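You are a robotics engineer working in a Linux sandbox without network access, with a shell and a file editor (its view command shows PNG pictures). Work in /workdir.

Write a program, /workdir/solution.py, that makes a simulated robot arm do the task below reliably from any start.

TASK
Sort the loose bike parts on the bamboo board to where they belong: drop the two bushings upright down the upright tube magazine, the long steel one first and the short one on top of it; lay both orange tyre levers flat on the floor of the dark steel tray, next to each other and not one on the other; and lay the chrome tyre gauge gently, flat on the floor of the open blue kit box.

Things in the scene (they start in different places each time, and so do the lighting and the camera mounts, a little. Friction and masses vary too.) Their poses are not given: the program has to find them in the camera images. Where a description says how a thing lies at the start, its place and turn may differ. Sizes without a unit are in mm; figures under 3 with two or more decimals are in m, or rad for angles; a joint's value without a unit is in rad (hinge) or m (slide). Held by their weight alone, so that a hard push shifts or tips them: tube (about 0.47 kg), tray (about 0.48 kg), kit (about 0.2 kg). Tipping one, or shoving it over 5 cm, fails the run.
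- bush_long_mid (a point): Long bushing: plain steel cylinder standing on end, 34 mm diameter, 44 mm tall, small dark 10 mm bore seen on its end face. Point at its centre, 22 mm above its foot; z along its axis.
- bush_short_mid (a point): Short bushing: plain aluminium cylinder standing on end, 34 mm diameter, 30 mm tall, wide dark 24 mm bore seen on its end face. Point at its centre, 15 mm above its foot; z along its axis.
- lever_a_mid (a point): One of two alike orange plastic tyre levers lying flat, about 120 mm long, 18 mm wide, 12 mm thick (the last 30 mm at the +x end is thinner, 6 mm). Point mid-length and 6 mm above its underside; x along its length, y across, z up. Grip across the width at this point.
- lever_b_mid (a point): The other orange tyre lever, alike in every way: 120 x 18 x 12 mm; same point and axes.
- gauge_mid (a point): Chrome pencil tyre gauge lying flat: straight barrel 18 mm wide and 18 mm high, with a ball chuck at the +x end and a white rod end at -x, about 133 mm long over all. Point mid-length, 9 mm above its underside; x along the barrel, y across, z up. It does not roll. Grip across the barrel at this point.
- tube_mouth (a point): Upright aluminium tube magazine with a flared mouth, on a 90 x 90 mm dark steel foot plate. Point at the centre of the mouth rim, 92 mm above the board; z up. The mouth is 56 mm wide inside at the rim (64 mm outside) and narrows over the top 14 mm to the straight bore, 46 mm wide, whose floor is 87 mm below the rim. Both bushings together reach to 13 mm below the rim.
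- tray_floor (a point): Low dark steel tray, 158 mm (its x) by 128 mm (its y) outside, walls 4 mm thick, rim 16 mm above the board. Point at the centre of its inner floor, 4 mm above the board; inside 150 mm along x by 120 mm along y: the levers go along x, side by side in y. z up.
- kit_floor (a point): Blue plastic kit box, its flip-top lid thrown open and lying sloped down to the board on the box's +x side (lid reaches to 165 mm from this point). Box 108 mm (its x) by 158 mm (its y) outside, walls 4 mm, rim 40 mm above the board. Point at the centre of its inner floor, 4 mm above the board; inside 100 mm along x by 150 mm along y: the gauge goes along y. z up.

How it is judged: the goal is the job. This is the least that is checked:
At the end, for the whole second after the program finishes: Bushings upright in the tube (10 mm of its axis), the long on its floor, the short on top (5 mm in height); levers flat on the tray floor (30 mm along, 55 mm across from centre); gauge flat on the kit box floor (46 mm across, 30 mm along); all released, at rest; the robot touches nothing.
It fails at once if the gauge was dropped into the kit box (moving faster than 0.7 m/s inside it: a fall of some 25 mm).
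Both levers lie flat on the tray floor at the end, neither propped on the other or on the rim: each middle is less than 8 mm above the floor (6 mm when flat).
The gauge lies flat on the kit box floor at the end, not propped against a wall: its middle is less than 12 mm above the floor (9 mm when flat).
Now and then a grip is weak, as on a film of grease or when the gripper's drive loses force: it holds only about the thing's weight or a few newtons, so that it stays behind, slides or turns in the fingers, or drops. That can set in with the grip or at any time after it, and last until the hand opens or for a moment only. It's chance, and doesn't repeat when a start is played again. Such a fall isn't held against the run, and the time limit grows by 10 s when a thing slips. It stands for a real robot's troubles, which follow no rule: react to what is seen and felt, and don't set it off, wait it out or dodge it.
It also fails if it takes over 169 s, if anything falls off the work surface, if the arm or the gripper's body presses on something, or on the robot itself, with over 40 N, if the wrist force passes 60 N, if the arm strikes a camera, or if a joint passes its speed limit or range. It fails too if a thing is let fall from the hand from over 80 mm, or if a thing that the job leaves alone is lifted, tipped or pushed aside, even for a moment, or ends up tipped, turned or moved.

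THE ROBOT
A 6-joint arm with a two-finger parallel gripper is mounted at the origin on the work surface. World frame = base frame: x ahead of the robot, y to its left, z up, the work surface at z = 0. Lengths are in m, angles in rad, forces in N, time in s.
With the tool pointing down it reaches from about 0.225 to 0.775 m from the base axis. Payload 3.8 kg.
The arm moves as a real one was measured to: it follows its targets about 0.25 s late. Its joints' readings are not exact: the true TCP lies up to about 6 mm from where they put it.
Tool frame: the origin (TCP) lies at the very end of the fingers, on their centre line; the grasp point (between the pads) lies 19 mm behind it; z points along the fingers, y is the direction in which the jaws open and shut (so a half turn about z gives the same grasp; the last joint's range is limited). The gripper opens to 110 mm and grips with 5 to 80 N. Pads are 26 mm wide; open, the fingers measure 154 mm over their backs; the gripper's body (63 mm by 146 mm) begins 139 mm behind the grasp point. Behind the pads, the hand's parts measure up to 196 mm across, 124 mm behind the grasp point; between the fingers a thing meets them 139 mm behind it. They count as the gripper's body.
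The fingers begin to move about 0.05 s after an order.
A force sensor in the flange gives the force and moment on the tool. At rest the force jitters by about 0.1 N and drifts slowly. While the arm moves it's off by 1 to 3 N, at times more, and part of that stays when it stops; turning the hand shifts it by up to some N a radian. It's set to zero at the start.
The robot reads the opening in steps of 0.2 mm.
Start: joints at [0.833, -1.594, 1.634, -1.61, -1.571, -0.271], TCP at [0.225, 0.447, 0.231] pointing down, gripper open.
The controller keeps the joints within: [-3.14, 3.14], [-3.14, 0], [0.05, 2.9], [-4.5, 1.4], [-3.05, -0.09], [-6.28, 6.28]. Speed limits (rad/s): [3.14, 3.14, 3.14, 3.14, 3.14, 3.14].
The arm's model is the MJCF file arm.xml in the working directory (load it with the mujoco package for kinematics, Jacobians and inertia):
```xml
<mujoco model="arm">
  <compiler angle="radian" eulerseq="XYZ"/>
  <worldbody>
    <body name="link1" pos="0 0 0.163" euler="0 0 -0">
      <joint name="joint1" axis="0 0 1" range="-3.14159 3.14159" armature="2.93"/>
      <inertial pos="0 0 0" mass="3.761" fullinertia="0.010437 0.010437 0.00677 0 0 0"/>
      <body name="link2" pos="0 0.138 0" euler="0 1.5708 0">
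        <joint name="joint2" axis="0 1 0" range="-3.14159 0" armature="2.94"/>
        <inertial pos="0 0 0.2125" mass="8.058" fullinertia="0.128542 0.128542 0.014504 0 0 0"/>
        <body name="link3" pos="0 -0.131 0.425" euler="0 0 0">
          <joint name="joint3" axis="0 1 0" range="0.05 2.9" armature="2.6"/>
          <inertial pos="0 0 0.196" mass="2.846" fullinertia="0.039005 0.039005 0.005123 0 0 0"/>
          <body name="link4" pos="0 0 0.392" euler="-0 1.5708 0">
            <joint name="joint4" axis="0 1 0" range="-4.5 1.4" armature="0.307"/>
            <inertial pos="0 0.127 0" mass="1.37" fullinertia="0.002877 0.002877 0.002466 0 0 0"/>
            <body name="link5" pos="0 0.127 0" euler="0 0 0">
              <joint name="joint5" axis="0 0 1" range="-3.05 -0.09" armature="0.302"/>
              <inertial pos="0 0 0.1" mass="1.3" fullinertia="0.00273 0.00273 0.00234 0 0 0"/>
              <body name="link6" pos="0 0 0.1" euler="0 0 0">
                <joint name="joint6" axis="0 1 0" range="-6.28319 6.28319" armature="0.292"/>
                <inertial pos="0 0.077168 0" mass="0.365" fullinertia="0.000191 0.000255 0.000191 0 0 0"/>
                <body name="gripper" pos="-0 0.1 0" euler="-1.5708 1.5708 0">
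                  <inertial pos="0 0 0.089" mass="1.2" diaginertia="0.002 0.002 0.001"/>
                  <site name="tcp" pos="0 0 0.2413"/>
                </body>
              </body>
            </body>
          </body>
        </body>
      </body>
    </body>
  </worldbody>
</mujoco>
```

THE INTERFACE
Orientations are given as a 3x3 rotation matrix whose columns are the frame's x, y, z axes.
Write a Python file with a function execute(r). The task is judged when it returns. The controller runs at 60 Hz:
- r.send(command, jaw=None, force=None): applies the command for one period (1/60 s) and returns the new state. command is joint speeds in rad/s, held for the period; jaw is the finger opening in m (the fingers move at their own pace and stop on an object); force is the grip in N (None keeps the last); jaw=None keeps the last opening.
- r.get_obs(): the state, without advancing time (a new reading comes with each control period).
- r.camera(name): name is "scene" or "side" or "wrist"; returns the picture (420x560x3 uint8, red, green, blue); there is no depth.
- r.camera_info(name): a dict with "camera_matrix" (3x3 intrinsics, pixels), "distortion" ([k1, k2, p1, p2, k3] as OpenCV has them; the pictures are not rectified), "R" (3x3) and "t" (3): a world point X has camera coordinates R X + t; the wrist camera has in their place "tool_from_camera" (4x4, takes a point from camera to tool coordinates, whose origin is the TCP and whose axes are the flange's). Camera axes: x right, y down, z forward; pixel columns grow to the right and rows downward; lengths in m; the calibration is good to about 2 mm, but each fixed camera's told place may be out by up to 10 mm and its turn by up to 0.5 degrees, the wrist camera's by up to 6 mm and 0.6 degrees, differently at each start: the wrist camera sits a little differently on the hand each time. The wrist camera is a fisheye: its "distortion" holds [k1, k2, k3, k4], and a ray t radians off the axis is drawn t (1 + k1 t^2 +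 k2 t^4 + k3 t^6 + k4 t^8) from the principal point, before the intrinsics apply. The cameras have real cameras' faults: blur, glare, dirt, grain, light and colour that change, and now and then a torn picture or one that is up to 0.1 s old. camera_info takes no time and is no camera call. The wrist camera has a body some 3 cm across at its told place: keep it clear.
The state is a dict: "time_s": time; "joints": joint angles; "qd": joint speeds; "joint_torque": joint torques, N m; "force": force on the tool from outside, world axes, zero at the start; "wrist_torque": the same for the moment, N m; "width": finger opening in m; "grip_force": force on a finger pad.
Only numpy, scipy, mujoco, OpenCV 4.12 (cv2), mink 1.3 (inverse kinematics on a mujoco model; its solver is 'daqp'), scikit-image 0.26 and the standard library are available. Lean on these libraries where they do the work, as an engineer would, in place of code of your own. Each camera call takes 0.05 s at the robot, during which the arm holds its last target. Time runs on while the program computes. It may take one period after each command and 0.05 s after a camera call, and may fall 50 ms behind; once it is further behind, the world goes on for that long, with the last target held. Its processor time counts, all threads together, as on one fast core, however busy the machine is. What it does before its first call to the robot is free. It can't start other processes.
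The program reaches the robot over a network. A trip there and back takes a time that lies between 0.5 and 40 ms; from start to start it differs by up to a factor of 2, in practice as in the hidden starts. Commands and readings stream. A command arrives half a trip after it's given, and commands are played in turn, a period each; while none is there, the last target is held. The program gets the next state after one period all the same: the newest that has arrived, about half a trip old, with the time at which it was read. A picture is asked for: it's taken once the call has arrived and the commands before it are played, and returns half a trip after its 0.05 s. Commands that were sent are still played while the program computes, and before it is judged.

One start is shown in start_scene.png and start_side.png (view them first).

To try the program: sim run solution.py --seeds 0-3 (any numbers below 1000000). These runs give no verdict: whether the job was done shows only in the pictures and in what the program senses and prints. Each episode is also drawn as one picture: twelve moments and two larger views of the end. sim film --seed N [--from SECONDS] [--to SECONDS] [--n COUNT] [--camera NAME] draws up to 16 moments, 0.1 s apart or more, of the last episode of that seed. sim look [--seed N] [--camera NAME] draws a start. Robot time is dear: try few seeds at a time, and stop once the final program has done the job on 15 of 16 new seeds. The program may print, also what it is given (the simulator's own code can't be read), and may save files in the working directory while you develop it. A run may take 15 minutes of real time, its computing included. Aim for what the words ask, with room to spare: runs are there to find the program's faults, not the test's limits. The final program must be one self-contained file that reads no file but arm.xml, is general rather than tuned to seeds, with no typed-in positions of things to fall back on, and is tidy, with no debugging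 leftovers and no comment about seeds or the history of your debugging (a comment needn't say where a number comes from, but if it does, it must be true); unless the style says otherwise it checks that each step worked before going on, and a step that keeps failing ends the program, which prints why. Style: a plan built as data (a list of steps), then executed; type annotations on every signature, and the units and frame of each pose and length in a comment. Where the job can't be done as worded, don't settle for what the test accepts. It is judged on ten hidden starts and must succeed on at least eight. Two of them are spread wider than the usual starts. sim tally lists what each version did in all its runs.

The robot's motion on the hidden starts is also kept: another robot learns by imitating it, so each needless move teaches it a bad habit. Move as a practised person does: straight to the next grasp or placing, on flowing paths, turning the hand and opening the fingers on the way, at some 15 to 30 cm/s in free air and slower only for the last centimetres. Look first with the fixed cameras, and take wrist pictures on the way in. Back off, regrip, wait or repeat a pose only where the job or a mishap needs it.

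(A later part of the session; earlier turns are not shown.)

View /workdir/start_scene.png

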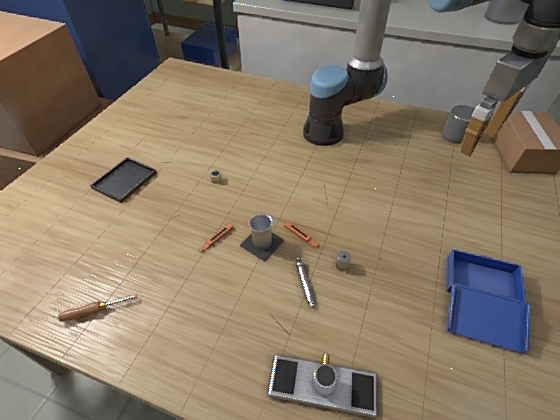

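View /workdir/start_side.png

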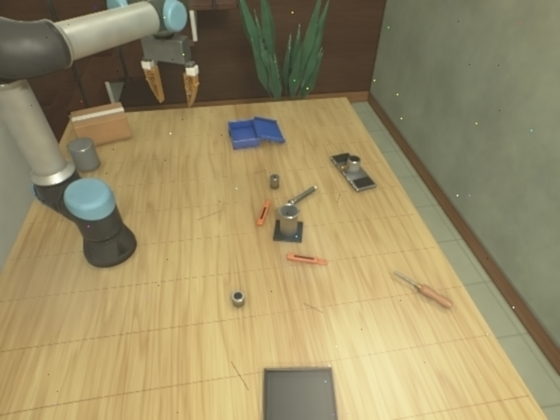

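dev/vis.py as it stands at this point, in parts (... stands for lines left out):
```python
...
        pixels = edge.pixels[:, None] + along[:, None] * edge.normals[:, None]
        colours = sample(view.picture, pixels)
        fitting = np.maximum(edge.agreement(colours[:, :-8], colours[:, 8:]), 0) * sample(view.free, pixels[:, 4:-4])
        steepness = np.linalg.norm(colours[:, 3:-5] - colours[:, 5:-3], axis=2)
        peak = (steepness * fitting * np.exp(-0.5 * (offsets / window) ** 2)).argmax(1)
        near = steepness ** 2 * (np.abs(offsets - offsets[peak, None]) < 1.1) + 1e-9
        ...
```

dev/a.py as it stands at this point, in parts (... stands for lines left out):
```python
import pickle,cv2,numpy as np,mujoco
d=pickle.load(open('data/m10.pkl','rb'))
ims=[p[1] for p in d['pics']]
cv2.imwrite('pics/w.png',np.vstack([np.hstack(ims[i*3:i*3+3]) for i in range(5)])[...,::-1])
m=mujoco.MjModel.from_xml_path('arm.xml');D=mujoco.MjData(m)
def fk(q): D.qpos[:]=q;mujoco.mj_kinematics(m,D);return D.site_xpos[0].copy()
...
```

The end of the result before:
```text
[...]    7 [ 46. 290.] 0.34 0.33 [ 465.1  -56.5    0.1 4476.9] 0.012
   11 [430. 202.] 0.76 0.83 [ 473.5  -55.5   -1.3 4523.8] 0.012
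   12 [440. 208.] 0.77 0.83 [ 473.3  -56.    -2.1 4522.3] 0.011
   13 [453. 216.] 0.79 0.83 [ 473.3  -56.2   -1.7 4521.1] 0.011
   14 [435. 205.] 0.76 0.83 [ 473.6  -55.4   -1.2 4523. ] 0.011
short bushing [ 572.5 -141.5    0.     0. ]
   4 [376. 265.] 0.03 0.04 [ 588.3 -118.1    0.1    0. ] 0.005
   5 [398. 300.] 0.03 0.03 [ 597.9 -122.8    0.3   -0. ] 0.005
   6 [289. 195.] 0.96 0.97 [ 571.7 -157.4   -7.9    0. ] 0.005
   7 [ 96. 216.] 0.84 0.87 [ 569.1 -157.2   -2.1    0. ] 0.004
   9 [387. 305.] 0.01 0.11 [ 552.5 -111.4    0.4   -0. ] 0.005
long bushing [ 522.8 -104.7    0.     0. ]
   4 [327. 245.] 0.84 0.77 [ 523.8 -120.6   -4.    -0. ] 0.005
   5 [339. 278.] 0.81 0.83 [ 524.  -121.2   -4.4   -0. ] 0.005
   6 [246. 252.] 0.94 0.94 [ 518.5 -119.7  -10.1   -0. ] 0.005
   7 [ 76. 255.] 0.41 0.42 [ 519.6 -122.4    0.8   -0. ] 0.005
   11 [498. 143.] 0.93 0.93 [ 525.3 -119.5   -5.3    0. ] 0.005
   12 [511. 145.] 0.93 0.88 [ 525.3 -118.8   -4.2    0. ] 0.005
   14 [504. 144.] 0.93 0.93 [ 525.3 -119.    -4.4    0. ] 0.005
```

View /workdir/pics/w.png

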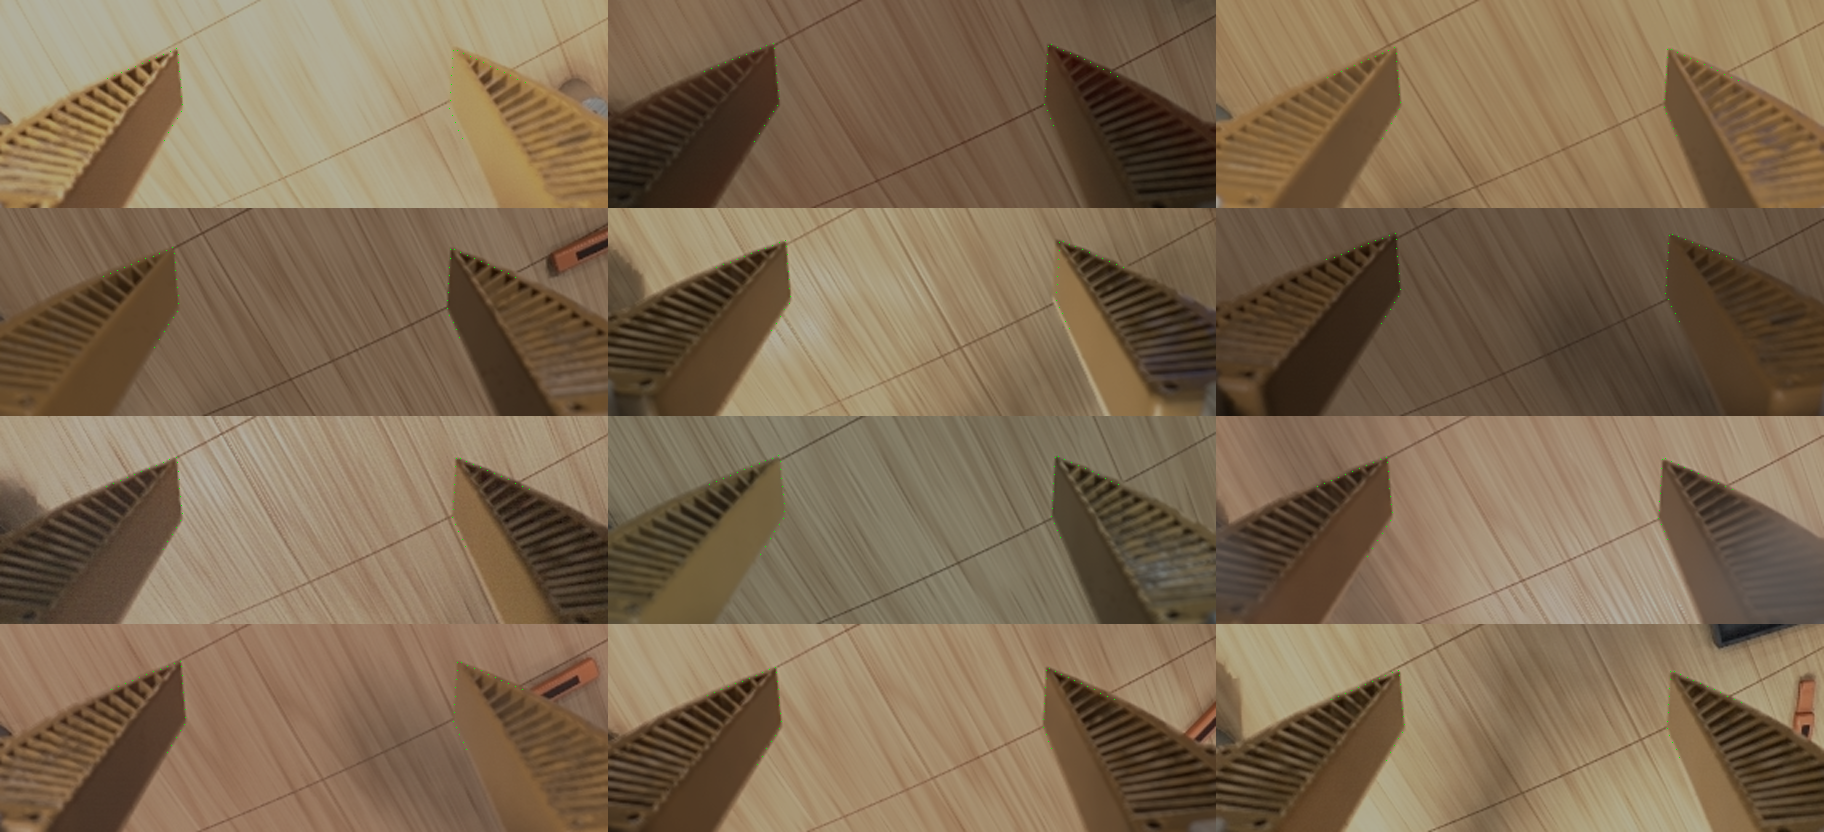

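```bash
cd /workdir; python - <<'E'
s=open('dev/vis.py').read()
s=s.replace("steepness = np.linalg.norm(colours[:, 3:-5] - colours[:, 5:-3], axis=2)","light = colours ** 2    # blur spreads an edge evenly in light, not in pixel values\n        steepness = np.linalg.norm(light[:, 3:-5] - light[:, 5:-3], axis=2)")
open('dev/vis.py','w').write(s)
E
OPENBLAS_NUM_THREADS=1 python dev/t2.py | sed -n '21,200p' | awk '!/^   /|| $(NF-6)>0.7 || $(NF-7)>0.7' | cut -c1-70
cat > dev/mot.py <<'E'


# -------------------------------------------------------------------------------------------- motion
# A hand pose is [x, y, z, yaw, tilt]: the TCP in the world (m), the heading of the tool's x axis, and
# the tool's lean about the jaws' axis (rad; 0 points straight down).

PERIOD = 1 / 60     # s
SPEED = 0.28        # m/s in free air
TURN_SPEED = 1.4    # rad/s
RAMP = 0.35         # s to gain or lose full speed
UP = np.array([0.0, 0.0, 1.0, 0.0, 0.0])


def tool_frame(hand: Array) -> Array:
    """world_from_tool of a hand pose."""
    matrix = frame(hand)
    matrix[:3, :3] = Rotation.from_euler("ZXY", (hand[3], np.pi, hand[4])).as_matrix()
    return matrix


def travel_time(change: Array) -> float:
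    return RAMP + max(np.linalg.norm(change[:3]) / SPEED, abs(change[3]) / TURN_SPEED, abs(change[4]) * 2 / TURN_SPEED, 0.1)


@dataclass(frozen=True)
class Stroke:
    """A smooth change of the hand pose. Strokes overlap and add up to one flowing path."""
    change: Array
    start: float
    duration: float

    def share(self, time: float) -> float:
        ramp = min(RAMP, self.duration / 2)
        elapsed = min(max(time - self.start, 0.0), self.duration)
        t = min(elapsed, self.duration - elapsed)
        run = t - ramp / 2 if t > ramp else (t - ramp / np.pi * np.sin(np.pi * t / ramp)) / 2
        return run / (self.duration - ramp) if t == elapsed else 1 - run / (self.duration - ramp)

    def time_at(self, share: float) -> float:
        times = np.linspace(self.start, self.start + self.duration, 25)
        return float(np.interp(share, [self.share(t) for t in times], times))


class Arm:
    """Plays strokes on the robot, works the jaws and takes pictures."""

    def __init__(self, robot: Any) -> None:
        model = mujoco.MjModel.from_xml_path("arm.xml")
        self.target, self.measured = mink.Configuration(model), mink.Configuration(model)
        self.task = mink.FrameTask("tcp", "site", position_cost=1.0, orientation_cost=0.3)
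        self.limits = [mink.ConfigurationLimit(model, min_distance_from_limits=0.05),
                       mink.VelocityLimit(model, {f"joint{i}": 2.4 for i in range(1, 7)})]
        self.robot = robot
        self.states = [robot.get_obs()]
        self.target.update(self.state["joints"])
        self.rest = self.hand()         # the sum of the strokes that have ended
        self.strokes: list[Stroke] = []
        self.clock = 0.0                # s of commands sent
        self.jaw, self.force = self.state["width"], GRIP
        self.least_width = 0.0          # m: a narrower opening means that the held part is gone
        self.wrist_info = robot.camera_info("wrist")
        self.mount = self.wrist_info["tool_from_camera"]

    @property
    def state(self) -> dict:
        return self.states[-1]

    def tool(self, joints: Optional[Array] = None) -> Array:
        """world_from_tool as the joints read."""
        self.measured.update(self.state["joints"] if joints is None else joints)
        return self.measured.get_transform_frame_to_world("tcp", "site").as_matrix()

    def hand(self) -> Array:
        tool = self.tool()
        return np.append(tool[:3, 3], (np.arctan2(tool[1, 0], tool[0, 0]), np.arcsin(tool[2, 0])))

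    def planned(self, time: float = np.inf) -> Array:
        """The commanded hand pose at a time, by default at the end of all strokes."""
        return self.rest + sum(stroke.change * stroke.share(time) for stroke in self.strokes)

    def end_time(self) -> float:
        return max([self.clock] + [stroke.start + stroke.duration for stroke in self.strokes])

    def add(self, change: Array, start: float = 0.0, duration: Optional[float] = None) -> Stroke:
        self.strokes.append(Stroke(change, max(start, self.clock), duration or travel_time(change)))
        return self.strokes[-1]

    def brake(self, duration: float) -> None:
        """Drop what is planned and run out to a stop."""
        now = self.planned(self.clock)
        change = (now - self.planned(self.clock - PERIOD)) / PERIOD * duration
        self.rest, self.strokes = now - change / 2, [Stroke(change, self.clock - duration, 2 * duration)]

    def tick(self) -> None:
        self.clock += PERIOD
        self.rest = self.rest + sum(s.change for s in self.strokes if s.start + s.duration < self.clock)
        self.strokes = [s for s in self.strokes if s.start + s.duration >= self.clock]
        self.task.set_target(mink.SE3.from_matrix(tool_frame(self.planned(self.clock))))
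        speeds = mink.solve_ik(self.target, [self.task], PERIOD, "daqp", damping=1e-6, limits=self.limits)
        self.target.integrate_inplace(speeds, PERIOD)
        self.states.append(self.robot.send(speeds, self.jaw, self.force))
        if self.state["width"] < self.least_width:
            raise Failure("it slipped out of the fingers")

    def run(self, until: float) -> None:
        while self.clock < until - PERIOD / 2:
            self.tick()

    def lower(self, height: float) -> bool:
        """Ease the TCP down to a world height (m). Stops, and says so, if it meets something first."""
        drop = self.planned()[2] - height
        self.add(-UP * (drop - 0.006), duration=0.35 + drop / 0.10)
        self.add(-UP * 0.006, self.end_time() - 0.35, 0.6)
        until = self.end_time() + 0.22
        while self.clock < until:
            self.tick()
            pushes = [state["force"][2] for state in self.states[-24:]]
            if min(pushes[-2:]) - np.median(pushes[:12]) > 4.5 or pushes[-1] - np.median(pushes[:12]) > 8:
                self.brake(PERIOD)
                self.add(UP * (self.hand()[2] + 0.0005 - self.planned()[2]), duration=0.1)
                self.run(self.end_time())
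                return True
        return False

    def wrist_view(self) -> tuple[View, Array]:
        """A wrist picture with the hand masked, and world_from_tool when it was taken."""
        picture = self.robot.camera("wrist")
        self.states.append(self.robot.get_obs())
        recent = self.states[-8:]
        times = [state["time_s"] for state in recent]
        tool = self.tool(np.array([np.interp(times[-1] - 0.05, times, track)
                                   for track in np.transpose([state["joints"] for state in recent])]))
        view = View(picture, self.wrist_info, np.linalg.inv(tool @ self.mount))
        view.free[375:] = 0     # the gripper's body
        for side in (-1, 1):
            view.hide(moved(tool, finger(side, self.state["width"])), 2)
        return view, tool

    def fixed_view(self, name: str) -> View:
        info = self.robot.camera_info(name)
        return View(self.robot.camera(name), info, np.column_stack([info["R"], info["t"]]))

    def calibrate(self) -> None:
        """Correct the wrist camera's mount from where the fingers show in its picture."""
        width = self.state["width"]
        fingers = Shape("fingers", (0, 0, 0), tuple(patch for side in (-1, 1) for patch in (
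            Patch(finger(side, width, FINGER[:4]), AMBER), Patch(finger(side, width, FINGER[3:], 0.006), None))), 0.0)
        view = View(self.robot.camera("wrist"), self.wrist_info, np.linalg.inv(self.wrist_info["tool_from_camera"]))
        score, shift = refine(view, fingers, search(view, fingers, np.zeros(4), 0.009, (0,))[1], 0.003)
        print("DBG cal", round(score, 2), shift * 1e3)
        if score < 0.4:
            raise Failure("the wrist camera does not show the fingers")
        self.mount = frame(-shift) @ self.wrist_info["tool_from_camera"]


# ----------------------------------------------------------------------------------------------- job

GRIP = 20.0         # N
FLOOR = 0.004       # m above the board: the floors of the tray and the kit box
SEEN = 0.45         # least outline score of a thing in a wrist picture


@dataclass(eq=False)
class Thing:
    name: str
    shape: Shape
    pose: Pose              # world, with z counted from the board
    sighted: bool = False   # the wrist camera has measured the pose

    def surface(self) -> Array:
        """Points (m, world) spread over and through the thing."""
        shares = np.linspace(0, 1, 17)[:, None, None, None]
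        solids = [patch.points[::max(1, len(patch.points) // 14)] for patch in self.shape.patches if patch.solid]
        return moved(frame(self.pose), np.vstack([(p + shares[:9] * (p[:, None] - p)).reshape(-1, 3) for p in solids]))


@dataclass(frozen=True)
class Step:
    action: Callable[["Job", "Step"], None]
    part: Thing
    home: Thing
    across: float = 0.0     # m along the home's y: where in it the part goes


def clearance(hand: Array, opening: float, obstacles: Array) -> float:
    """The least gap (m) between the open fingers and obstacle points (m, world)."""
    x, y, z = moved(np.linalg.inv(tool_frame(hand)), obstacles).T
    return float(np.max([np.abs(x) - PAD / 2, np.abs(y) - opening / 2 - np.interp(-z, *FINGER.T), 2 * z], axis=0).min(initial=1.0))


def tip_height(shape: Shape) -> float:
    """How high (m) above a part's underside the finger tips are when they hold it."""
    return {LONG: 0.026, SHORT: 0.014}.get(shape, 0.0035)


class Job:
    """What is known of the scene, and the actions that steps are made of."""

    def __init__(self, arm: Arm) -> None:
        self.arm = arm
        self.things: list[Thing] = []
        self.levels = [0.0]         # m: readings of the board's height as the arm's joints reckon it
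        self.held = np.zeros(4)     # Pose of the held part in the frame of the hand pose's x, y, z, yaw
        self.last: Optional[Step] = None

    @property
    def level(self) -> float:
        return float(np.clip(np.median(self.levels), -0.005, 0.005))

    def survey(self) -> None:
        self.arm.calibrate()
        survey = Survey([self.arm.fixed_view(name) for name in ("scene", "side")])
        self.things = []
        for shape in (KIT, TRAY, TUBE, LEVER, LEVER, SHORT, LONG, GAUGE):
            score, pose = survey.find(shape)
            print("DBG survey", shape.name, round(score, 2), pose * 1e3)
            self.things.append(Thing(shape.name, shape, pose))

    def plan(self) -> list[Step]:
        """A pick, a placing and a check for each part, in the order that makes the shortest path."""
        kit, tray, tube, lever_a, lever_b, short, long, gauge = self.things
        homes = {long: tube, short: tube, lever_a: tray, lever_b: tray, gauge: kit}
        right, left = sorted((lever_a, lever_b), key=lambda lever: lever.pose[:3] @ frame(tray.pose)[:3, 1])
        across = {right: -0.022, left: 0.022}
        start = self.arm.planned()[:2]

        def length(order: Sequence[Thing]) -> float:
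            stops = [start] + [thing.pose[:2] for part in order for thing in (part, homes[part])]
            return np.linalg.norm(np.diff(stops, axis=0), axis=1).sum()

        best = min((order for order in itertools.permutations(homes) if order.index(long) < order.index(short)), key=length)
        return [Step(action, part, homes[part], across.get(part, 0.0)) for part in best for action in (Job.pick, Job.place, Job.check)]

    def nearest_yaw(self, yaw: float, place: Array) -> float:
        """The hand yaw, equal to `yaw` up to half turns, that needs least turning and suits the last joint."""
        now = self.arm.planned()[3]
        yaw = now + wrap(yaw - now, np.pi)
        twist = np.arctan2(place[1], place[0]) - np.pi - yaw
        return yaw + np.pi * np.sign(twist) * (abs(twist) > 4.8)

    def fly(self, goal: Array, hang: float, skip: Optional[Thing] = None) -> None:
        """Start an arc to a hand pose, over whatever is in the way, and follow it until it is above the goal."""
        arm = self.arm
        start = arm.planned()
        points = np.vstack([thing.surface() for thing in self.things if thing is not skip])
        line = goal[:2] - start[:2]
        along = np.clip((points[:, :2] - start[:2]) @ line / max(line @ line, 1e-9), 0, 1)
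        near = np.linalg.norm(points[:, :2] - start[:2] - along[:, None] * line, axis=1) < 0.085
        safe = points[near, 2].max(initial=0.02) + hang + 0.025
        top = max(safe, start[2], goal[2] + 0.02)
        arm.add(UP * (top - start[2]))
        close = np.linalg.norm(points[:, :2] - start[:2], axis=1) < 0.11
        clear = min(points[close, 2].max(initial=0.0) + hang, top - 0.02)
        begin = next(t for t in arm.clock + np.arange(0.0, 3.0, 0.03) if arm.planned(t + 0.1)[2] >= max(clear, hang + 0.012))
        sweep = arm.add((goal - start) * (1 - UP), begin)
        arrival = sweep.start + sweep.duration
        spare = max(top - max(safe, goal[2] + 0.05), 0.0)
        arm.add(-UP * spare, sweep.start, max(sweep.duration, travel_time(UP * spare)))
        arm.add(UP * (goal[2] - top + spare), arrival - 0.2, 0.95)
        arm.run(arrival + 0.05)

    def sight(self, view: View, thing: Thing, reach: float) -> bool:
        """Update a thing's pose from a wrist picture, if it shows within `reach` m of where it should be."""
        shape = thing.shape
        turns = [flip + turn for flip in ((0, np.pi) if shape in (LEVER, GAUGE) else (0,))
                 for turn in ((-0.12, -0.06, 0, 0.06, 0.12) if shape.period else (0,))]
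        lift = np.array([0, 0, self.level, 0])
        score, pose = refine(view, shape, search(view, shape, thing.pose + lift, reach, turns)[1], 1e-5)
        print("DBG sight", round(self.arm.state["time_s"], 2), thing.name, round(score, 2), (pose - lift - thing.pose) * 1e3, "z", round(refine(view, shape, pose, 0.005)[1][2] * 1e3, 1), round(self.level * 1e3, 1))
        if score < SEEN:
            return False
        if thing.sighted and shape in (LEVER, TUBE, TRAY, KIT):
            self.levels.append(refine(view, shape, pose, 0.005)[1][2] - thing.pose[2])
        if not any(other.sighted for other in self.things):     # the fixed cameras' error is largely shared
            shift = pose[:2] - thing.pose[:2]
            for other in self.things:
                other.pose[:2] += 0.7 * shift
        thing.pose, thing.sighted = pose - lift, True
        return True

    def home_in(self, thing: Thing, aim: Callable[[], Array], tolerance: float, held: Optional[Thing] = None) -> None:
        """Bend the descent to `aim` by wrist pictures of a thing, until two agree to `tolerance` m."""
        arm = self.arm
        previous, misses = None, 0
        for _ in range(7):
            view, tool = arm.wrist_view()
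            if held:
                view.hide_thing(held.shape, self.held_pose(tool), 3)
            if self.sight(view, thing, 0.03 if previous is None else 0.021):
                change = (aim() - arm.planned()) * (1 - UP)
                arm.add(change, duration=0.3 + 5 * np.linalg.norm(change[:2]) + abs(change[3]))
                if previous is not None and np.linalg.norm(thing.pose[:2] - previous) < tolerance:
                    return
                previous = thing.pose[:2]
            elif (misses := misses + 1) == 3:
                break
            arm.run(arm.clock + 0.35)
        raise Failure(f"the wrist camera cannot pin down the {thing.name}")

    def held_pose(self, tool: Array) -> Pose:
        hand = np.append(tool[:3, 3], np.arctan2(tool[1, 0], tool[0, 0]))
        return np.append(moved(frame(hand), self.held[:3]), hand[3] + self.held[3])

    def choose_grasp(self, part: Thing) -> tuple[float, float]:
        """The hand yaw and jaw opening (m) that keep clear of the part's neighbours with least turning."""
        points = np.vstack([thing.surface() for thing in self.things if thing is not part])
        points = points[np.linalg.norm(points[:, :2] - part.pose[:2], axis=1) < 0.1]
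        now = self.arm.planned()[3]
        yaws = [part.pose[3]] if part.shape.period else now + np.arange(-6, 6) * np.pi / 12
        options = []
        for yaw, gap in itertools.product(yaws, (0.012, 0.009, 0.006, 0.004)):
            yaw, opening = self.nearest_yaw(yaw, part.pose), part.shape.size[1] + 2 * gap
            room = clearance(np.append(part.pose[:3] + (0, 0, tip_height(part.shape)), (yaw, 0)), opening, points)
            options.append((min(room, 2 * gap) - 0.004 * abs(yaw - now), yaw, opening))
        print("DBG grasp", part.name, np.array(max(options)) * 1e3)
        return max(options)[1:]

    def pick(self, step: Step) -> None:
        arm, part = self.arm, step.part
        yaw, opening = self.choose_grasp(part)

        def aim() -> Array:
            heading = yaw + wrap(part.pose[3] - yaw, np.pi) if part.shape.period else yaw
            return np.array([*part.pose[:2], part.pose[2] + part.shape.size[2] + 0.012, heading, 0])

        arm.jaw = opening
        self.fly(aim(), 0.0)
        self.home_in(part, aim, 0.006)
        base = self.level + part.pose[2]
        if arm.lower(base + tip_height(part.shape)):
            touch = arm.hand()[2] - part.pose[2]
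            print("DBG touch", touch)
            if touch > 0.008:
                raise Failure("the fingers met something on the way down")
            self.levels = [touch] * 5
            base = touch + part.pose[2]
            arm.run(arm.add(UP * 0.002, duration=0.1).start + 0.3)
        self.close(part)
        view, tool = arm.wrist_view()
        hand = arm.hand()
        score, pose = refine(view, part.shape, search(view, part.shape, np.array([*hand[:2], base, part.pose[3]]), 0.009, (0,))[1], 1e-5)
        if score < 0.3:
            raise Failure("it does not show between the fingers")
        self.held = np.append(moved(np.linalg.inv(frame(hand)), pose[:3]), pose[3] - hand[3])
        print("DBG held", round(arm.state["time_s"], 2), round(score, 2), self.held * 1e3, arm.state["width"], arm.state["grip_force"])

    def close(self, part: Thing) -> None:
        arm = self.arm
        arm.jaw, arm.force = 0.0, GRIP
        until = arm.clock + 1.0
        arm.run(arm.clock + 0.2)
        while arm.clock < until and arm.states[-4]["width"] - arm.state["width"] > 0.0003:
            arm.tick()
        if abs(arm.state["width"] - part.shape.size[1]) > 0.004:
            raise Failure(f"the fingers closed to {arm.state['width'] * 1e3:.0f} mm")
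        arm.least_width = arm.state["width"] - 0.004

    def place(self, step: Step) -> None:
        arm, part, home = self.arm, step.part, step.home
        hang = -self.held[2]

        def aim() -> Array:
            spot = moved(frame(home.pose), np.array([0, step.across, 0]))
            yaw = home.pose[3] + np.pi / 2 * (home.shape is KIT) if part.shape.period else arm.planned()[3]
            hand = np.array([*spot[:2], home.shape.size[2] + hang + 0.010, self.nearest_yaw(yaw, spot), 0])
            hand[:2] -= frame(hand)[:2, :2] @ self.held[:2]
            return hand

        self.fly(aim(), hang, part)
        self.home_in(home, aim, 0.006 if home.shape is TRAY else 0.003, part)
        height = self.level + (TUBE.size[2] + 0.002 if home.shape is TUBE else FLOOR + hang - 0.0005)
        touched = arm.lower(height)
        print("DBG lowered", round(arm.state["time_s"], 2), touched, round((arm.hand()[2] - height) * 1e3, 1))
        arm.least_width, arm.jaw = 0.0, part.shape.size[1] + 0.012
        arm.run(arm.clock + 0.15)
        part.pose = self.held_pose(arm.tool())
        part.pose[2] = {LONG: 0.005, SHORT: 0.049}.get(part.shape, FLOOR)

    def check(self, step: Step) -> None:
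        arm = self.arm
        arm.add(UP * (step.home.shape.size[2] + 0.03 - arm.planned()[2]))
        arm.run(arm.clock + 0.1)
        view, tool = arm.wrist_view()
        score, pose = search(view, step.part.shape, step.part.pose + (0, 0, self.level, 0), 0.009, (0,))
        print("DBG check", step.part.name, round(score, 2), (pose - step.part.pose) * 1e3)
        arm.run(arm.clock + 0.1)


def execute(r: Any) -> None:
    job = Job(Arm(r))
    job.survey()
    try:
        for step in job.plan():
            step.action(job, step)
    except Failure as e:
        print("FAIL", step.part.name, e)
        job.arm.least_width = 0
        job.arm.brake(0.25)
        job.arm.run(job.arm.clock + 1.5)
        job.arm.wrist_view()
    job.arm.run(job.arm.end_time() + 0.2)
E
cat > dev/run.sh <<'E'
#!/bin/bash
# usage: run.sh seeds... ; runs dev/cur.py with a recorder
cd /workdir
for s in "$@"; do
 ( cat dev/cur.py; cat dev/rec.py; [ -n "$INJ" ] && cat $INJ; echo "SEED=$s" ) > dev/r_$s.py
done
printf '%s\n' "$@" | xargs -P 1 -I{} sh -c 'sim run dev/r_{}.py --seeds {} > data/out_{}.txt 2>&1; rm dev/r_{}.py'
E
cat > dev/rec.py <<'E'

import pickle as _p
np.set_printoptions(precision=1,suppress=True,linewidth=200)
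class _R:
    def __init__(s,r): s.r=r;s.log=[];s.pics=[];s.info={}
    def send(s,c,jaw=None,force=None):
        o=s.r.send(c,jaw,force);s.log.append((jaw,o));return o
    def get_obs(s): return s.r.get_obs()
    def camera_info(s,n): s.info[n]=s.r.camera_info(n);return s.info[n]
    def camera(s,n):
        im=s.r.camera(n);s.pics.append((n,im,s.r.get_obs()));return im
_ex=execute
def execute(r):
    R=_R(r)
    try:_ex(R)
    finally:_p.dump(dict(log=R.log,pics=R.pics,info=R.info),open(f'data/r{SEED}.pkl','wb'))
E
chmod +x dev/run.sh; cat dev/vis.py dev/mot.py > dev/cur.py; time dev/run.sh 10 1; cat data/out_10.txt data/out_1.txt
```

```text
[-0.2  1.1 -1.5 -0. ] [2.5 2.5 2.1 0. ]
0.1104 0.96 [ 1.9  4.7  1.8 -0. ]
0.1104 0.96 [ 2.   4.7  1.7 -0. ]
0.1104 0.96 [ 1.9  4.7  1.8 -0. ]
0.1104 0.96 [ 2.1  4.8  1.5 -0. ]
0.1104 0.88 [3.1 5.1 2.2 0. ]
0.1104 0.86 [3.  5.  1.8 0. ]
0.1104 0.87 [ 1.9  4.4  0.2 -0. ]
0.1104 0.89 [ 2.6  5.   2.2 -0. ]
0.1104 0.85 [ 2.4  4.7  1.2 -0. ]
0.1104 0.88 [ 2.4  4.7  1.7 -0. ]
0.1104 0.95 [ 2.6  5.   2.1 -0. ]
0.060000000000000005 0.97 [ 1.2  4.1 -1.2 -0. ]
0.03408 0.94 [ 1.9  4.6  1.7 -0. ]
0.018000000000000002 0.9 [2.1 5.  1.2 0. ]
0.00048 0.93 [0.9 4.3 0.  0. ]
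kit box [ 603.6 -328.6    0.  6141.4]
   7 [256. 187.] 0.67 0.78 [ 602.1 -351.2   -2.1 6206.7] 0.008
   8 [247. 230.] 0.66 0.81 [ 603.5 -350.9   -1.3 6209.1] 0.008
tray [705.9   1.5   0.  141.8]
   4 [467. 118.] 0.79 0.82 [704.5 -11.3  -1.2 179.3] 0.005
   5 [510. 120.] 0.84 0.78 [704.8 -11.5  -1.6 178.2] 0.004
   6 [120.  42.] 0.65 0.75 [704.1  -7.7  -5.7 177.1] 0.004
   9 [265. 195.] 0.8 0.87 [704.9 -12.2  -2.3 178.8] 0.004
   10 [261. 217.] 0.8 0.9 [704.8 -13.1  -2.1 179.9] 0.004
tube [ 538.1  404.9    0.  1309. ]
   0 [264. 197.] 0.73 0.81 [ 542.7  390.9   -1.2 1366.9] 0.009
   1 [261. 211.] 0.78 0.83 [ 542.6  390.3   -1.6 1368.1] 0.01
   2 [114.  77.] 0.7 0.8 [ 540.2  393.8   -4.2 1371.5] 0.01
tyre lever [ 654.2  155.7    0.  5116. ]
   0 [465. 107.] 0.74 0.84 [ 659.1  146.2    2.8 5165.3] 0.011
   1 [494. 107.] 0.73 0.87 [ 659.1  144.    -0.3 5160.2] 0.012
tyre lever [ 395.2  238.6    0.  3523.4]
   0 [390. 301.] 0.01 0.01 [ 410.4  215.1   -0.  6555. ] 0.012
   2 [268. 205.] 0.77 0.84 [ 395.1  228.3   -3.1 3499.9] 0.012
   3 [263. 234.] 0.86 0.86 [ 394.4  226.9   -2.9 3500.3] 0.012
   13 [ 93. 303.] 0.67 0.72 [ 391.8  228.3   -3.8 3510.2] 0.012
   14 [110. 285.] 0.77 0.8 [ 392.8  227.2   -1.9 3512.3] 0.012
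tyre gauge [ 469.   -40.     0.  4490.6]
   2 [507. 144.] 0.75 0.8 [ 474.3  -58.9  -10.2 4507.5] 0.011
   4 [265. 199.] 0.72 0.8 [ 471.4  -55.9    0.1 4520. ] 0.012
   5 [261. 221.] 0.75 0.81 [ 472.   -55.6    5.4 4522.4] 0.012
   7 [ 46. 290.] 0.34 0.32 [ 471.7  -57.4   -0.6 4644. ] 0.013
   11 [430. 202.] 0.78 0.82 [ 473.3  -55.5   -0.7 4525.8] 0.013
   12 [440. 207.] 0.79 0.82 [ 473.   -56.1   -1.7 4523.9] 0.012
   13 [453. 216.] 0.8 0.82 [ 472.9  -56.5   -1.6 4522.1] 0.012
   14 [435. 205.] 0.78 0.83 [ 473.2  -55.6   -0.9 4524.9] 0.012
short bushing [ 572.5 -141.5    0.     0. ]
   4 [376. 265.] 0.03 0.04 [ 588.2 -117.8    0.1    0. ] 0.005
   5 [398. 300.] 0.03 0.03 [ 596.8 -120.7    0.4   -0. ] 0.005
   6 [289. 195.] 0.97 0.97 [ 571.7 -157.3   -6.     0. ] 0.005
   7 [ 96. 216.] 0.84 0.87 [ 568.6 -156.2   -3.1    0. ] 0.005
   9 [387. 305.] 0.01 0.13 [ 551.3 -111.1   -0.3   -0. ] 0.005
long bushing [ 522.8 -104.7    0.     0. ]
   4 [327. 245.] 0.89 0.84 [ 523.5 -120.7   -3.1   -0. ] 0.006
   5 [339. 277.] 0.85 0.83 [ 523.7 -120.8   -3.    -0. ] 0.006
   6 [246. 252.] 0.94 0.94 [ 518.3 -119.6   -9.7   -0. ] 0.006
   7 [ 77. 255.] 0.39 0.41 [ 518.9 -121.9    0.5    0. ] 0.006
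   11 [498. 143.] 0.92 0.93 [ 525.1 -118.3   -3.5   -0. ] 0.005
   12 [510. 145.] 0.91 0.85 [ 525.1 -117.7   -2.5    0. ] 0.005
   14 [504. 143.] 0.92 0.93 [ 525.1 -117.9   -2.8    0. ] 0.005
seed 10: ran (38.76 s, 0.57 s of it while the program computed)
  peaks (forces smoothed over 0.04 s; joint_speed as a share of its limit): {'wrist_N': 3.73, 'joint_speed': 0.52}
  printed:
    DBG cal 0.97 [ 2.5  4.9  3.2 -0. ]
    DBG survey kit box 0.4 [ 603.6 -328.6    0.  6141.4]
    DBG survey tray 0.63 [705.9   1.5   0.  141.8]
    DBG survey tube 0.69 [ 538.1  404.9    0.  1309. ]
    DBG survey tyre lever 0.65 [ 654.1  155.7    0.  5116. ]
    DBG survey tyre lever 0.55 [ 395.2  238.6    0.  3523.4]
    DBG survey short bushing 0.77 [ 572.6 -141.6    0.     0. ]
    DBG survey long bushing 0.68 [ 522.8 -104.7    0.     0. ]
    DBG survey tyre gauge 0.55 [ 469.   -41.1    0.  4489.5]
    DBG grasp tyre lever [   21.1 -2759.8    42. ]
    DBG sight 2.17 tyre lever 0.85 [  0.1 -10.4  -0.  -28.7] z -8.6 0.0
    DBG sight 2.61 tyre lever 0.87 [ 0.  -1.1 -0.   9.6] z -0.1 0.0
    DBG held 3.96 0.82 [   0.2    0.    -3.6 6282.5] 0.01584 19.99994605779648
    DBG sight 5.89 tray 0.92 [ 0.1 -7.4  0.  34.5] z 0.7 -0.0
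    DBG sight 6.33 tray 0.84 [-0.6 -0.8  0.   3.2] z -0.2 -0.0
    DBG lowered 7.38 False 0.7
    DBG check tyre lever 0.93 [ 0.   0.  -0.1  0. ]
    DBG grasp long bushing [   22.7 -3223.8    58. ]
    DBG sight 9.06 long bushing 0.94 [ 0.5 -7.7 -0.   0. ] z -7.7 -0.1
    DBG sight 9.49 long bushing 0.94 [-1.1 -0.3 -0.  -0. ] z -8.7 -0.1
    DBG held 10.96 0.91 [    0.3     0.2   -26.1 -3059.3] 0.031200000000000002 20.000862517626956
    DBG sight 13.51 tube 0.7 [ 4.1 -8.2 -0.  78.4] z -1.0 -0.1
    DBG sight 13.94 tube 0.7 [  0.7   0.8   0.  -19.3] z 1.5 -0.1
    DBG lowered 15.11 False 0.6
    DBG check long bushing 0.57 [ 3.  3. -0.  0.]
    DBG grasp tyre lever [   19.7 -4308.8    42. ]
    DBG sight 16.98 tyre lever 0.75 [ 2.6 -8.2 -0.  30.3] z 0.1 -0.0
    DBG sight 17.41 tyre lever 0.82 [-0.5 -0.7 -0.  -0.3] z -0.4 -0.0
    DBG held 18.76 0.84 [   0.1    0.1   -3.6 3138.2] 0.01584 19.999826475977898
    DBG sight 20.31 tray 0.77 [-0.5  0.3  0.  -1. ] z 0.7 -0.1
    DBG sight 20.74 tray 0.69 [-0.4 -0.9  0.   3.3] z 0.7 -0.0
    DBG lowered 21.79 False 0.7
    DBG check tyre lever 0.95 [0. 0. 0. 0.]
    DBG grasp tyre gauge [   19.3 -1793.7    42. ]
    DBG sight 23.55 tyre gauge 0.8 [ 4.2 -7.8  0.  32.5] z 3.1 0.0
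    DBG sight 23.98 tyre gauge 0.83 [-1.6  0.1  0.  -3.9] z 2.6 0.0
    DBG held 25.42 0.75 [  -0.2   -0.5   -3.6 6274.6] 0.01584 19.999559288844466
    DBG sight 27.13 kit box 0.57 [ -2.1 -16.4  -0.   51.6] z -1.2 0.0
    DBG sight 27.57 kit box 0.6 [ 0.3 -1.  -0.   9.7] z -1.3 0.0
    DBG lowered 28.87 False 0.7
    DBG check tyre gauge 0.4 [ 9.  0. -0.  0.]
    DBG grasp short bushing [   24.  -1651.3    58. ]
    DBG sight 30.55 short bushing 0.97 [-0.8 -5.3 -0.   0. ] z -6.2 -0.0
    DBG sight 30.98 short bushing 0.97 [ 1.1 -4.5 -0.  -0. ] z -6.2 -0.0
    DBG held 32.43 0.92 [   0.    -0.   -14.1 1651.3] 0.031200000000000002 20.001202644780278
    DBG sight 35.0 tube 0.81 [-0.5 -1.6  0.  -0.3] z 0.3 -0.0
    DBG sight 35.43 tube 0.69 [ 0.1  0.5 -0.  -3.1] z -0.1 0.0
    DBG lowered 36.48 False 0.6
    DBG check short bushing 0.56 [ 0. -3. -0.  0.]
seed 10 drawn, picture: /workdir/pics/film_22_10.png
1 run
seed 1: ran (37.43 s, 0.57 s of it while the program computed)
  peaks (forces smoothed over 0.04 s; joint_speed as a share of its limit): {'wrist_N': 6.12, 'joint_speed': 0.49}
  printed:
    DBG cal 0.96 [ 1.5  4.9 -0.3 -0. ]
    DBG survey kit box 0.58 [ 566.7 -327.6    0.     0. ]
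    DBG survey tray 0.62 [485.6 393.6   0.    0. ]
    DBG survey tube 0.68 [576.2 -34.2   0.  261.8]
    DBG survey tyre lever 0.71 [ 646.6 -164.3    0.  4774. ]
    DBG survey tyre lever 0.67 [520.8 176.5   0.  927.2]
    DBG survey short bushing 0.76 [ 510.6 -203.9    0.     0. ]
    DBG survey long bushing 0.69 [605.1 111.3   0.    0. ]
    DBG survey tyre gauge 0.52 [ 438.4   27.1    0.  -120. ]
    DBG grasp tyre lever [   23.3 -2214.4    42. ]
    DBG sight 2.63 tyre lever 0.83 [-3.1  0.9 -0.  -2.3] z -2.2 0.0
    DBG sight 3.07 tyre lever 0.85 [-0.4  0.  -0.   1.6] z -2.8 0.0
    DBG held 4.42 0.73 [   0.5   -0.2   -3.6 3141.3] 0.01584 20.000034905970097
    DBG sight 5.97 tray 0.74 [ -1.4  -1.6   0.  -34.5] z 1.5 -1.4
    DBG sight 6.4 tray 0.8 [ 0.9  0.2  0.  -0.1] z 0.7 -1.4
    DBG lowered 7.45 False 0.6
    DBG check tyre lever 0.88 [0. 0. 0. 0.]
    DBG grasp long bushing [   24.  -3176.2    58. ]
    DBG sight 9.53 long bushing 0.94 [-1.8 -1.8 -0.  -0. ] z -8.7 0.0
    DBG sight 9.97 long bushing 0.95 [-0.3  0.1 -0.  -0. ] z -9.9 0.0
    DBG held 11.41 0.95 [    0.2     0.    -26.1 -3106.9] 0.031200000000000002 20.001091058074962
    DBG sight 12.53 tube 0.58 [-0.8 -2.7  0.  12.7] z 3.0 0.0
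    DBG sight 12.97 tube 0.64 [-0.2 -0.6  0.   1.7] z 2.8 0.0
    DBG lowered 14.13 False 0.6
    DBG check long bushing 0.57 [-6.   3.   0.4  0. ]
    DBG grasp tyre gauge [   23.7 -3261.6    42. ]
    DBG sight 15.58 tyre gauge 0.61 [-0.5 -2.1  0.  75.4] z 7.3 0.4
    DBG sight 16.01 tyre gauge 0.65 [   0.8    0.3    0.  3145.5] z 3.2 0.4
    DBG held 17.4 0.54 [-0.1 -0.2 -3.7 12.4] 0.01584 19.99424561035994
    DBG sight 19.35 kit box 0.64 [-1.6 -6.2 -0.  19.9] z -0.9 0.4
    DBG sight 19.78 kit box 0.61 [-0.2  0.5 -0.   7.6] z -4.6 0.4
    DBG lowered 21.15 True 0.8
    DBG check tyre gauge 0.31 [-9.  6.  0.  0.]
    DBG grasp short bushing [   24.  -4684.9    58. ]
    DBG sight 22.59 short bushing 0.92 [-2.3 -2.4 -0.   0. ] z -4.8 0.0
    DBG sight 23.02 short bushing 0.92 [-0.   0.8 -0.   0. ] z -3.0 0.0
    DBG held 24.45 0.89 [    0.      0.1   -14.1 -1598.2] 0.031200000000000002 20.001077812048607
    DBG sight 25.82 tube 0.44 [ 0.7  0.9 -0.  13. ] z -0.5 0.0
    DBG sight 26.25 tube 0.59 [0.6 0.5 0.  8.5] z 0.0 0.0
    DBG sight 26.68 tube 0.58 [ 0.1  0.1  0.  -2.1] z 0.3 0.0
    DBG lowered 27.73 False 0.6
    DBG check short bushing 0.6 [-3.  3.  0.  0.]
    DBG grasp tyre lever [   23.9 -4650.8    42. ]
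    DBG sight 29.15 tyre lever 0.88 [  0.2  -2.2  -0.  -12.1] z -1.1 0.0
    DBG sight 29.58 tyre lever 0.88 [-0.4 -0.8 -0.  -1.7] z -2.8 0.0
    DBG held 30.93 0.8 [   0.2   -0.    -3.6 3141.4] 0.01584 20.000201538205147
    DBG sight 33.67 tray 0.59 [-3.7 -1.1  0.  38.6] z 2.8 0.0
    DBG sight 34.09 tray 0.77 [  2.8   1.9   0.  -40.5] z 2.2 0.0
    DBG lowered 35.14 False 0.7
    DBG check tyre lever 0.9 [0.  0.  0.1 0. ]
seed 1 drawn, picture: /workdir/pics/film_23_1.png
1 run

real	1m8.518s
user	0m0.065s
sys	0m0.029s
```

View /workdir/pics/film_23_1.png

```bash
cd /workdir; cat > dev/show.py <<'E'
import pickle,cv2,numpy as np,sys
# show.py seed:t0:t1 ...
ims=[]
for a in sys.argv[1:]:
    s,t0,t1=a.split(':');d=pickle.load(open(f'data/r{s}.pkl','rb'))
    for n,im,o in d['pics']:
        if n=='wrist' and float(t0)<=o['time_s']<=float(t1):
            c=im[110:370,140:400].copy();cv2.putText(c,f"{s} {o['time_s']:.2f}",(3,14),0,.5,(255,255,255));ims.append(c)
ims+=[ims[0]*0]*(-len(ims)%6)
cv2.imwrite('pics/w.png',np.vstack([np.hstack(ims[i:i+6]) for i in range(0,len(ims),6)])[...,::-1])
E
python dev/show.py 1:9:40
```

View /workdir/pics/w.png

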